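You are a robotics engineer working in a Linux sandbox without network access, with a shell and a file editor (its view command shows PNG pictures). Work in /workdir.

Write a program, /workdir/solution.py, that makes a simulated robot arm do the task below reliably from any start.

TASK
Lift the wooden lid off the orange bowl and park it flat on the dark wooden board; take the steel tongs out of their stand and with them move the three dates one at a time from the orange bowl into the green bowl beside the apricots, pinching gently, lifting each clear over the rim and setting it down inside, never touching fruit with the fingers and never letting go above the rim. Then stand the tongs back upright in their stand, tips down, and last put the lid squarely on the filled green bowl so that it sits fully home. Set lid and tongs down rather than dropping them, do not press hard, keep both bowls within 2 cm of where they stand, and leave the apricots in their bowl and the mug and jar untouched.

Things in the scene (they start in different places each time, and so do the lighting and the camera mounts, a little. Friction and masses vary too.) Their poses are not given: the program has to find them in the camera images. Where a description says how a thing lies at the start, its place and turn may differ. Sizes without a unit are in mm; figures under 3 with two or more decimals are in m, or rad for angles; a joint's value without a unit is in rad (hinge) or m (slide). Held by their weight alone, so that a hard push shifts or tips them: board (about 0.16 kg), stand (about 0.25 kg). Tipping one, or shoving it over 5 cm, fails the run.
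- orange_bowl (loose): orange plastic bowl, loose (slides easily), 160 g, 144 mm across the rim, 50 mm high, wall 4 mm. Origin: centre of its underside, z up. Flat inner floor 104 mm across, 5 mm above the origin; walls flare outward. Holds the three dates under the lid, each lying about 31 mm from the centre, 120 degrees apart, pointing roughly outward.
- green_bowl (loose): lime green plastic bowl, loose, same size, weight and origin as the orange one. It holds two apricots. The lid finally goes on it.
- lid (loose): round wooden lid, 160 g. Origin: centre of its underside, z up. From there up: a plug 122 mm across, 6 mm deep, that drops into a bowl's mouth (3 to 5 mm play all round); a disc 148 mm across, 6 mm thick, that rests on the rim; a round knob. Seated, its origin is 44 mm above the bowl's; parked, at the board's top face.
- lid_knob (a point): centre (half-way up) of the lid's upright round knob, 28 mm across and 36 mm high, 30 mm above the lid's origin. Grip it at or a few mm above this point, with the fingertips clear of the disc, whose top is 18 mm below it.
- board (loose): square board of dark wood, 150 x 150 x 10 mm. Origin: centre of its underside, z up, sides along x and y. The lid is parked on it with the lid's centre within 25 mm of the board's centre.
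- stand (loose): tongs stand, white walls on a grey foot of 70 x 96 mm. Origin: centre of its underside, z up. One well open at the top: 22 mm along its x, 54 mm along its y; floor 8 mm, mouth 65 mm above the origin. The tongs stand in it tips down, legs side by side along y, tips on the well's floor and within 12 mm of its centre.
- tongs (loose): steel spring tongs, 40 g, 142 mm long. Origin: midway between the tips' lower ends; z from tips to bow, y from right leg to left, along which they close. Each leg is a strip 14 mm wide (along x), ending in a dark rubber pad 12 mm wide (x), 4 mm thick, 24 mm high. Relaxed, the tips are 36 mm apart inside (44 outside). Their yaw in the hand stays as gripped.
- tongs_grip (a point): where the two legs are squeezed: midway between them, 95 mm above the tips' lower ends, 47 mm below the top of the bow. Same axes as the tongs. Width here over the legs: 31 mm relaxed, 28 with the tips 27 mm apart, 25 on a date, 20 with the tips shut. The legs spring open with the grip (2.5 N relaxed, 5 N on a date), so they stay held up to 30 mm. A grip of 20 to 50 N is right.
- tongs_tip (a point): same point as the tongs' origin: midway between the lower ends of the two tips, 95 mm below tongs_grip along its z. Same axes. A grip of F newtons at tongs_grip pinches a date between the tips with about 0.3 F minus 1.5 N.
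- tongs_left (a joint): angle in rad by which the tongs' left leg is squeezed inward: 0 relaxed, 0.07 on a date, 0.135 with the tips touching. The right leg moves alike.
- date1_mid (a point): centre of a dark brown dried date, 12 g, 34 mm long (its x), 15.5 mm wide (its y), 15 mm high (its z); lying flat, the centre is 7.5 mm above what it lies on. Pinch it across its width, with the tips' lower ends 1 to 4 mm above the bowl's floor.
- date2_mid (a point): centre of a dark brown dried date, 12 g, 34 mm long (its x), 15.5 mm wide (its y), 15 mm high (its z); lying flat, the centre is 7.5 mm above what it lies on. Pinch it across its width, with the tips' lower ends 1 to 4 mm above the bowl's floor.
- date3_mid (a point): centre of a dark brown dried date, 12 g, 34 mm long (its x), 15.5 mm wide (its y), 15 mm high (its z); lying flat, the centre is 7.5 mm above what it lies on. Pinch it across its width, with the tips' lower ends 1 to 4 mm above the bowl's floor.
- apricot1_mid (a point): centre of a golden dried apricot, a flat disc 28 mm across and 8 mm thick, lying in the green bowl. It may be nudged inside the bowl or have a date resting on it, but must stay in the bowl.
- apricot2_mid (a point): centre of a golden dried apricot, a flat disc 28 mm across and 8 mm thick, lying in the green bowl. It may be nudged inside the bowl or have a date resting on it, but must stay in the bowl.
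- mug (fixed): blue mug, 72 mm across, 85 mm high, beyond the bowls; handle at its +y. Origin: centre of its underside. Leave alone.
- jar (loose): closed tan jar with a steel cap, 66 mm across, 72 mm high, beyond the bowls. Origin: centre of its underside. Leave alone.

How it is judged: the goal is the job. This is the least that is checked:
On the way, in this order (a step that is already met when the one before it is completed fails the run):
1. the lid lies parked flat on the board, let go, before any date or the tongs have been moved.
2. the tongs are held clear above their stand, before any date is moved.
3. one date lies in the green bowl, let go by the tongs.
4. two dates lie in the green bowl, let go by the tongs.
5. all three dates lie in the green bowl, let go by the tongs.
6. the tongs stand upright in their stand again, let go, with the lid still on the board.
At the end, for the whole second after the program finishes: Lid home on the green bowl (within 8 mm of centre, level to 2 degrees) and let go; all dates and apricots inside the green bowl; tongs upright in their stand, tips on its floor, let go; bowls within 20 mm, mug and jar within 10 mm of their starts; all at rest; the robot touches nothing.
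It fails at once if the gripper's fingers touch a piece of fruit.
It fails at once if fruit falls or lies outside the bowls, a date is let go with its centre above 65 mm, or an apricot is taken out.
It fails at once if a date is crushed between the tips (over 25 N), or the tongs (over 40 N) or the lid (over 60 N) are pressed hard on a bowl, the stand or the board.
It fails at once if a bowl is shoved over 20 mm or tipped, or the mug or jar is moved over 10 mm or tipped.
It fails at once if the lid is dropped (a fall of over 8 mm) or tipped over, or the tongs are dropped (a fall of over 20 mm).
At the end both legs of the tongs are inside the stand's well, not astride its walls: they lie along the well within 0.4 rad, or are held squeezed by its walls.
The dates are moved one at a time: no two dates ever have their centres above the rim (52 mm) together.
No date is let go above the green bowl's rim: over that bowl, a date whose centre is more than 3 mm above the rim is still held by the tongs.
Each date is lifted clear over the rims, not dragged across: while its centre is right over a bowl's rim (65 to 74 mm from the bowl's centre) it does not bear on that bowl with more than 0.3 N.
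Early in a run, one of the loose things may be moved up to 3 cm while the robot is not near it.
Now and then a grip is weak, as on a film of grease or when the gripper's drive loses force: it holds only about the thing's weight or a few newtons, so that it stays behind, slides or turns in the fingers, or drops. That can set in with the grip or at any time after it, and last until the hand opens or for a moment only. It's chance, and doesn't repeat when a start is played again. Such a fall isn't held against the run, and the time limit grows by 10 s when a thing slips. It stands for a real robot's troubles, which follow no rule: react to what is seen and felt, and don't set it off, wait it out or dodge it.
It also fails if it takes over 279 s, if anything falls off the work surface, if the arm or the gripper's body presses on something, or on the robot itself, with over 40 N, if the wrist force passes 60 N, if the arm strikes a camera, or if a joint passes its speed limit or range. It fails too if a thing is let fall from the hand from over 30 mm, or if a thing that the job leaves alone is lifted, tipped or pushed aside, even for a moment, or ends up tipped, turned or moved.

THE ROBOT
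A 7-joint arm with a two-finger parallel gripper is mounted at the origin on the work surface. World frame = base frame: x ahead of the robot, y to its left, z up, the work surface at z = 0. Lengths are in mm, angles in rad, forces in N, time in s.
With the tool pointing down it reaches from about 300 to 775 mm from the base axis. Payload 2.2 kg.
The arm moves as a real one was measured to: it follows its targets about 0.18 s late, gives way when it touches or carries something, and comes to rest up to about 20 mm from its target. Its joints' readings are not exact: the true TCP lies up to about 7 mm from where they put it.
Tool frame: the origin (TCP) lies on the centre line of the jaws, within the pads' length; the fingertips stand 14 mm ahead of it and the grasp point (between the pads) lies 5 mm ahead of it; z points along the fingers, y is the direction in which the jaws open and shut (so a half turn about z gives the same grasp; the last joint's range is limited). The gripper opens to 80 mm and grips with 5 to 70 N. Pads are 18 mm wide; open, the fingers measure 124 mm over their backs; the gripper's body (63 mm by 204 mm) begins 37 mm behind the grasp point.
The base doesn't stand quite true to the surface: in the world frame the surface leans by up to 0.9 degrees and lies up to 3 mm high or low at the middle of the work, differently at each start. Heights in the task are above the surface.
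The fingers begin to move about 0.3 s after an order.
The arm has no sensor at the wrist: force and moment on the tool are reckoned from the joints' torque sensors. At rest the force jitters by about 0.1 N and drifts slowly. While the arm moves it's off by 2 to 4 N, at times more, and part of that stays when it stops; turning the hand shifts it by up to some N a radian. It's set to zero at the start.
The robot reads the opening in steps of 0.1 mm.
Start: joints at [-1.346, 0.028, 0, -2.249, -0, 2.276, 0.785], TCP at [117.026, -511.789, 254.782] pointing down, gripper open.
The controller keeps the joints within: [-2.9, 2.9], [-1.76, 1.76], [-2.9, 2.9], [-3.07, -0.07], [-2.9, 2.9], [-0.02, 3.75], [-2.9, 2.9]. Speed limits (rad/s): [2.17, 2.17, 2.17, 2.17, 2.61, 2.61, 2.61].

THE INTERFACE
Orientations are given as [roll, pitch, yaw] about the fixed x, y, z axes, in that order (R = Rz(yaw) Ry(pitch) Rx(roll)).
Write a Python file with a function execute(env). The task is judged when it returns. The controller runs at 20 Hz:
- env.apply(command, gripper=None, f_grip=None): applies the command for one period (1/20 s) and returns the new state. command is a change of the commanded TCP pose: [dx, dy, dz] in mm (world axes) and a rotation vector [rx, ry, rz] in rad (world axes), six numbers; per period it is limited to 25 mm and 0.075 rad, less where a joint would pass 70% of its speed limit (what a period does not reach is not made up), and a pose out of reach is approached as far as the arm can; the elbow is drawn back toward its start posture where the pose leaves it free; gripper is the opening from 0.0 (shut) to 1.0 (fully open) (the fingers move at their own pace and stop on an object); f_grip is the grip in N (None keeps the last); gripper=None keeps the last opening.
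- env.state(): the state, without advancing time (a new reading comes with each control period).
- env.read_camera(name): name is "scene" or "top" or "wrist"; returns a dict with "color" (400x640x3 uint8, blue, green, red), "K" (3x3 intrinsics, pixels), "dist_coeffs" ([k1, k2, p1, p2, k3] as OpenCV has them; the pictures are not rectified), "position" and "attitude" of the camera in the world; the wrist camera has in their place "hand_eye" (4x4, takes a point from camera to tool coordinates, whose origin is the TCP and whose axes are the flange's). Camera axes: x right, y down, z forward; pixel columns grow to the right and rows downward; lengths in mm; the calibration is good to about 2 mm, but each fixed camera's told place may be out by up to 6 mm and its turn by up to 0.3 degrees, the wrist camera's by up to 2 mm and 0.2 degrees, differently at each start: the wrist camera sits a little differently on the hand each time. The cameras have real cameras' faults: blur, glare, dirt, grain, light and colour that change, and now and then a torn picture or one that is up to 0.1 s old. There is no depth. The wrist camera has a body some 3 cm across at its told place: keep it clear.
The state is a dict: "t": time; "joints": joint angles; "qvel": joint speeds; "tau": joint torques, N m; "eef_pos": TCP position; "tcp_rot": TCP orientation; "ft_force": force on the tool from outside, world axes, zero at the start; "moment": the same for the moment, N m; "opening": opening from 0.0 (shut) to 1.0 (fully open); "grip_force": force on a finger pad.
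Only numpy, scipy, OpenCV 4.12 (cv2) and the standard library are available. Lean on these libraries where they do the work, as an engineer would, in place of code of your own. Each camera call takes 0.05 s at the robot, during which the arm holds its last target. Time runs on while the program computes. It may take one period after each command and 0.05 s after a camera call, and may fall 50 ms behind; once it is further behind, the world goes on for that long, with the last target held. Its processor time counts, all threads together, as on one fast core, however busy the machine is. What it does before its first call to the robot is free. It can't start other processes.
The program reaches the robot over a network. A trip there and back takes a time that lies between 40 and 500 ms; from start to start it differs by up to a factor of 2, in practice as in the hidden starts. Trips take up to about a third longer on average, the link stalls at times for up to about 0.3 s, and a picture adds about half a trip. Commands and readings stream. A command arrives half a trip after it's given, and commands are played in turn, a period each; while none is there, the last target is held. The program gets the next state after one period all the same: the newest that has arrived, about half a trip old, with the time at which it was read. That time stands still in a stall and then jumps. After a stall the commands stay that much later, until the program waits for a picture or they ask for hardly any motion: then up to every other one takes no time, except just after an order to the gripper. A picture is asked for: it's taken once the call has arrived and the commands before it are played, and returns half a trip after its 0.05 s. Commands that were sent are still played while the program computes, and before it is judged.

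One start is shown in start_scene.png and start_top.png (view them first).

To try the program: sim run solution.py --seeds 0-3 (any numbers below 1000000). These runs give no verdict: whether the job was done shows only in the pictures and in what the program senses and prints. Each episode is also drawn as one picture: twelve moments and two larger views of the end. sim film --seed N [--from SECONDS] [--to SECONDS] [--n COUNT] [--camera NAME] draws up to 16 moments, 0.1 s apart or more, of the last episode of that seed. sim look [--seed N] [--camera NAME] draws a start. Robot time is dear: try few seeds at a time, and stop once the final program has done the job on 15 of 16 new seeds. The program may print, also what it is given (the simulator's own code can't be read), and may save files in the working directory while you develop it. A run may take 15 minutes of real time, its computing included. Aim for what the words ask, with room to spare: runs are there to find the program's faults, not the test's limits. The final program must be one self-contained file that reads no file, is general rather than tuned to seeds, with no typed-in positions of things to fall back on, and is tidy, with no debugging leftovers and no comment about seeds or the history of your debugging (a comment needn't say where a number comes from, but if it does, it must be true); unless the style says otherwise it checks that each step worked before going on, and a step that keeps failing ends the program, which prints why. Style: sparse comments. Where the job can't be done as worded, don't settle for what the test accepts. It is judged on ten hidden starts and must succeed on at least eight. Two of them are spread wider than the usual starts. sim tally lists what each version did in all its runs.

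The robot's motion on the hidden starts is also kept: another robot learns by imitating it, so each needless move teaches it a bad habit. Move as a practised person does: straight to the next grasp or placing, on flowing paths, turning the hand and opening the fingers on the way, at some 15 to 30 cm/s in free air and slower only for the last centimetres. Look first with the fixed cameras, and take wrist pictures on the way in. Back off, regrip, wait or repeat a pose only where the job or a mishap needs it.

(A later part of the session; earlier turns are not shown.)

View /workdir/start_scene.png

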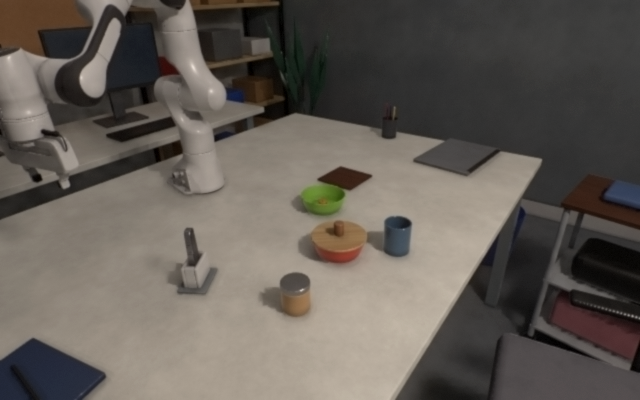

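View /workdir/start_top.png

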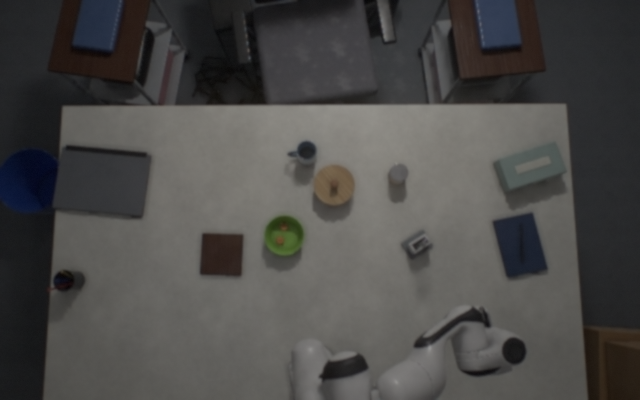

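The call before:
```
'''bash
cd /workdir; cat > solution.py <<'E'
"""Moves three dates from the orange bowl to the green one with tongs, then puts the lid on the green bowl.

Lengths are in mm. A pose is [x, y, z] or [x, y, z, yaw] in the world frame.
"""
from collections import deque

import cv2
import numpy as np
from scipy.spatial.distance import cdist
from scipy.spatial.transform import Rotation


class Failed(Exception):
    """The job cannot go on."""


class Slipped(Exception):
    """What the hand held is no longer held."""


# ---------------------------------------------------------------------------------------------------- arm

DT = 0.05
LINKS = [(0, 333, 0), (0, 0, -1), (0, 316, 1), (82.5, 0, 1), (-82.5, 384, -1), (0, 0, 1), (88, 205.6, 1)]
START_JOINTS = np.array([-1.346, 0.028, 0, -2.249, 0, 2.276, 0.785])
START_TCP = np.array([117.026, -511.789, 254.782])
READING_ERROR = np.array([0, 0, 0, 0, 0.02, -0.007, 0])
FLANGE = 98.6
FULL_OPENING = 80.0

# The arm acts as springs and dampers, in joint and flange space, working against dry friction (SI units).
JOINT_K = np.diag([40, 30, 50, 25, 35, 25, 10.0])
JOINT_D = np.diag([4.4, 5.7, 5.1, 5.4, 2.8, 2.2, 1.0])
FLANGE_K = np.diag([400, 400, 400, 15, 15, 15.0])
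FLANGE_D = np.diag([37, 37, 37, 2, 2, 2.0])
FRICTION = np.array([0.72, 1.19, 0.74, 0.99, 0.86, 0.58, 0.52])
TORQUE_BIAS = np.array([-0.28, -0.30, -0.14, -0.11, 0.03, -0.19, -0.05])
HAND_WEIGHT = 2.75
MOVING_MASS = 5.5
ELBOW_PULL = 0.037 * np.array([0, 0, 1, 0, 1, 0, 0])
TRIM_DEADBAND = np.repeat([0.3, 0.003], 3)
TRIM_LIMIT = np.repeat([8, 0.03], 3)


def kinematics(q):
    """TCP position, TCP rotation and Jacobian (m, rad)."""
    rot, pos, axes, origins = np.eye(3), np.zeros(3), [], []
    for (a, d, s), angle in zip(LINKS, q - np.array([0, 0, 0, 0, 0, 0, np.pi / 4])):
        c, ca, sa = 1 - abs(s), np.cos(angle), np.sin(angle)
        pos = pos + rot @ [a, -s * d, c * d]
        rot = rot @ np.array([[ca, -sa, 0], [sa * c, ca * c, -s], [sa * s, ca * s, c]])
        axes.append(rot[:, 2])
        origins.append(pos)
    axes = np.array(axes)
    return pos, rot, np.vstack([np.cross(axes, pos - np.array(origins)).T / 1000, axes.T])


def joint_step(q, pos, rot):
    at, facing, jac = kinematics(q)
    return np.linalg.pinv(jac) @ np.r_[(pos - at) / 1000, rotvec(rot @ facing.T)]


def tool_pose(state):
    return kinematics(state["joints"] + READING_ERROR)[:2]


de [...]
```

View /workdir/a.png

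```text
1.0 0.02 [449.75 353.1    0.     0.98] [(array([-31.25, -10.  ]), np.float32(0.09056786)), (array([21.25,  8.75]), np.float32(0.08758954))] [-11.    19.05   0.  ]
0.72 0.04 [ 521.94 -187.33    0.      2.75] [(array([ 12.5, -32.5]), np.float32(0.08569783)), (array([35., 10.]), np.float32(0.08447507))] [0. 0. 0.]
0.6 0.01 [ 537.43 -399.01    0.      0.  ] [(array([ -1.25, -16.25]), np.float32(0.08221286)), (array([10.  , 33.75]), np.float32(0.08166155))] [31.  0.  0.]
0.55 0.01 [516.77 239.26   0.     0.  ] [(array([ 6.25, 26.25]), np.float32(0.09785988)), (array([  6.25, -33.75]), np.float32(0.09576939))] [31.  0.  0.]
0.54 0.01 [637.45 219.24   0.     2.95] [(array([-12.5 , -31.25]), np.float32(0.08256345)), (array([-5.  , 21.25]), np.float32(0.08173208))] [29.94  8.02  0.  ]
0.55 0.03 [536.09 398.64   0.     0.39] [(array([-36.25,   3.75]), np.float32(0.09720981)), (array([ 0.  , 31.25]), np.float32(0.08659601))] [31.  0.  0.]
0.54 0.01 [ 593.07 -119.37    0.      0.59] [(array([-10., -30.]), np.float32(0.07225807)), (array([11.25, 13.75]), np.float32(0.071924254))] [-21.92  21.92   0.  ]
0.53 0.01 [ 448.26 -435.79    0.      2.95] [(array([-30.  ,  11.25]), np.float32(0.090730876)), (array([  1.25, -18.75]), np.float32(0.08644332))] [-8.02 29.94  0.  ]
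0.56 0.09 [459.31 404.79   0.     0.  ] [(array([-38.75, -11.25]), np.float32(0.10188301)), (array([  1.25, -36.25]), np.float32(0.096199095))] [0. 0. 0.]
0.55 0.01 [ 454.16 -402.52    0.      0.2 ] [(array([-17.5, -30. ]), np.float32(0.080865726)), (array([ 2.5 , 18.75]), np.float32(0.0804706))] [31.  0.  0.]
0.54 0.01 [550.14 -45.22   0.     0.59] [(array([-37.5 ,  -6.25]), np.float32(0.07320927)), (array([17.5,  7.5]), np.float32(0.063362695))] [-8.02 29.94  0.  ]
0.54 0.03 [ 373.24 -398.95    0.      0.  ] [(array([30.  , 16.25]), np.float32(0.06467516)), (array([-13.75,  31.25]), np.float32(0.059719853))] [-31.   0.   0.]
[ 516.93 -189.5     1.45   -0.47] [ 516.45 -190.57    9.45   -0.48] 0.07563057400000162 [ 517.82 -189.13    2.47   -0.47]
0.53377163 [ -0.8  -1.6 108. ] (np.float64(0.8483391637387483), array([ -0.7 ,  -1.48, 107.03]))
[349.65 352.01   5.65] [array([380.9 , 365.76,  18.15,   0.39]), array([327.15, 374.51,  18.15,   1.57]), array([343.4 , 319.51,  18.15,   2.62])] 0.7687543570000006
[ 543.63 -414.77    2.69   -0.08] [ 544.44 -414.87   10.69   -0.09] 0.08833317299999877 [ 544.23 -413.56    2.77   -0.07]
0.582618 [ -8.8  -2.4 132. ] (np.float64(0.6647082619045092), array([ -9.1 ,  -2.84, 130.87]))
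[603.71 -57.59   0.01] [array([597.46, -88.84,  12.51,   1.44]), array([632.46, -48.84,  12.51,   2.62]), array([577.46, -41.34,  12.51,   3.01])] 0.6870084209999998
[506.89 238.5    1.18  -0.11] [505.93 237.58   9.18  -0.11] 0.07426756299999937 [509.86 239.43   3.29  -0.11]
0.5280798 [ -0.8  -3.2 108. ] (np.float64(0.7901236492654552), array([ -0.64,  -3.26, 106.61]))
[ 560.9  -200.96   -2.54] [array([ 555.9 , -232.21,    9.96,    2.49]), array([ 589.65, -189.71,    9.96,    0.  ]), array([ 534.65, -180.96,    9.96,    1.83])] 0.9248262670000003
```

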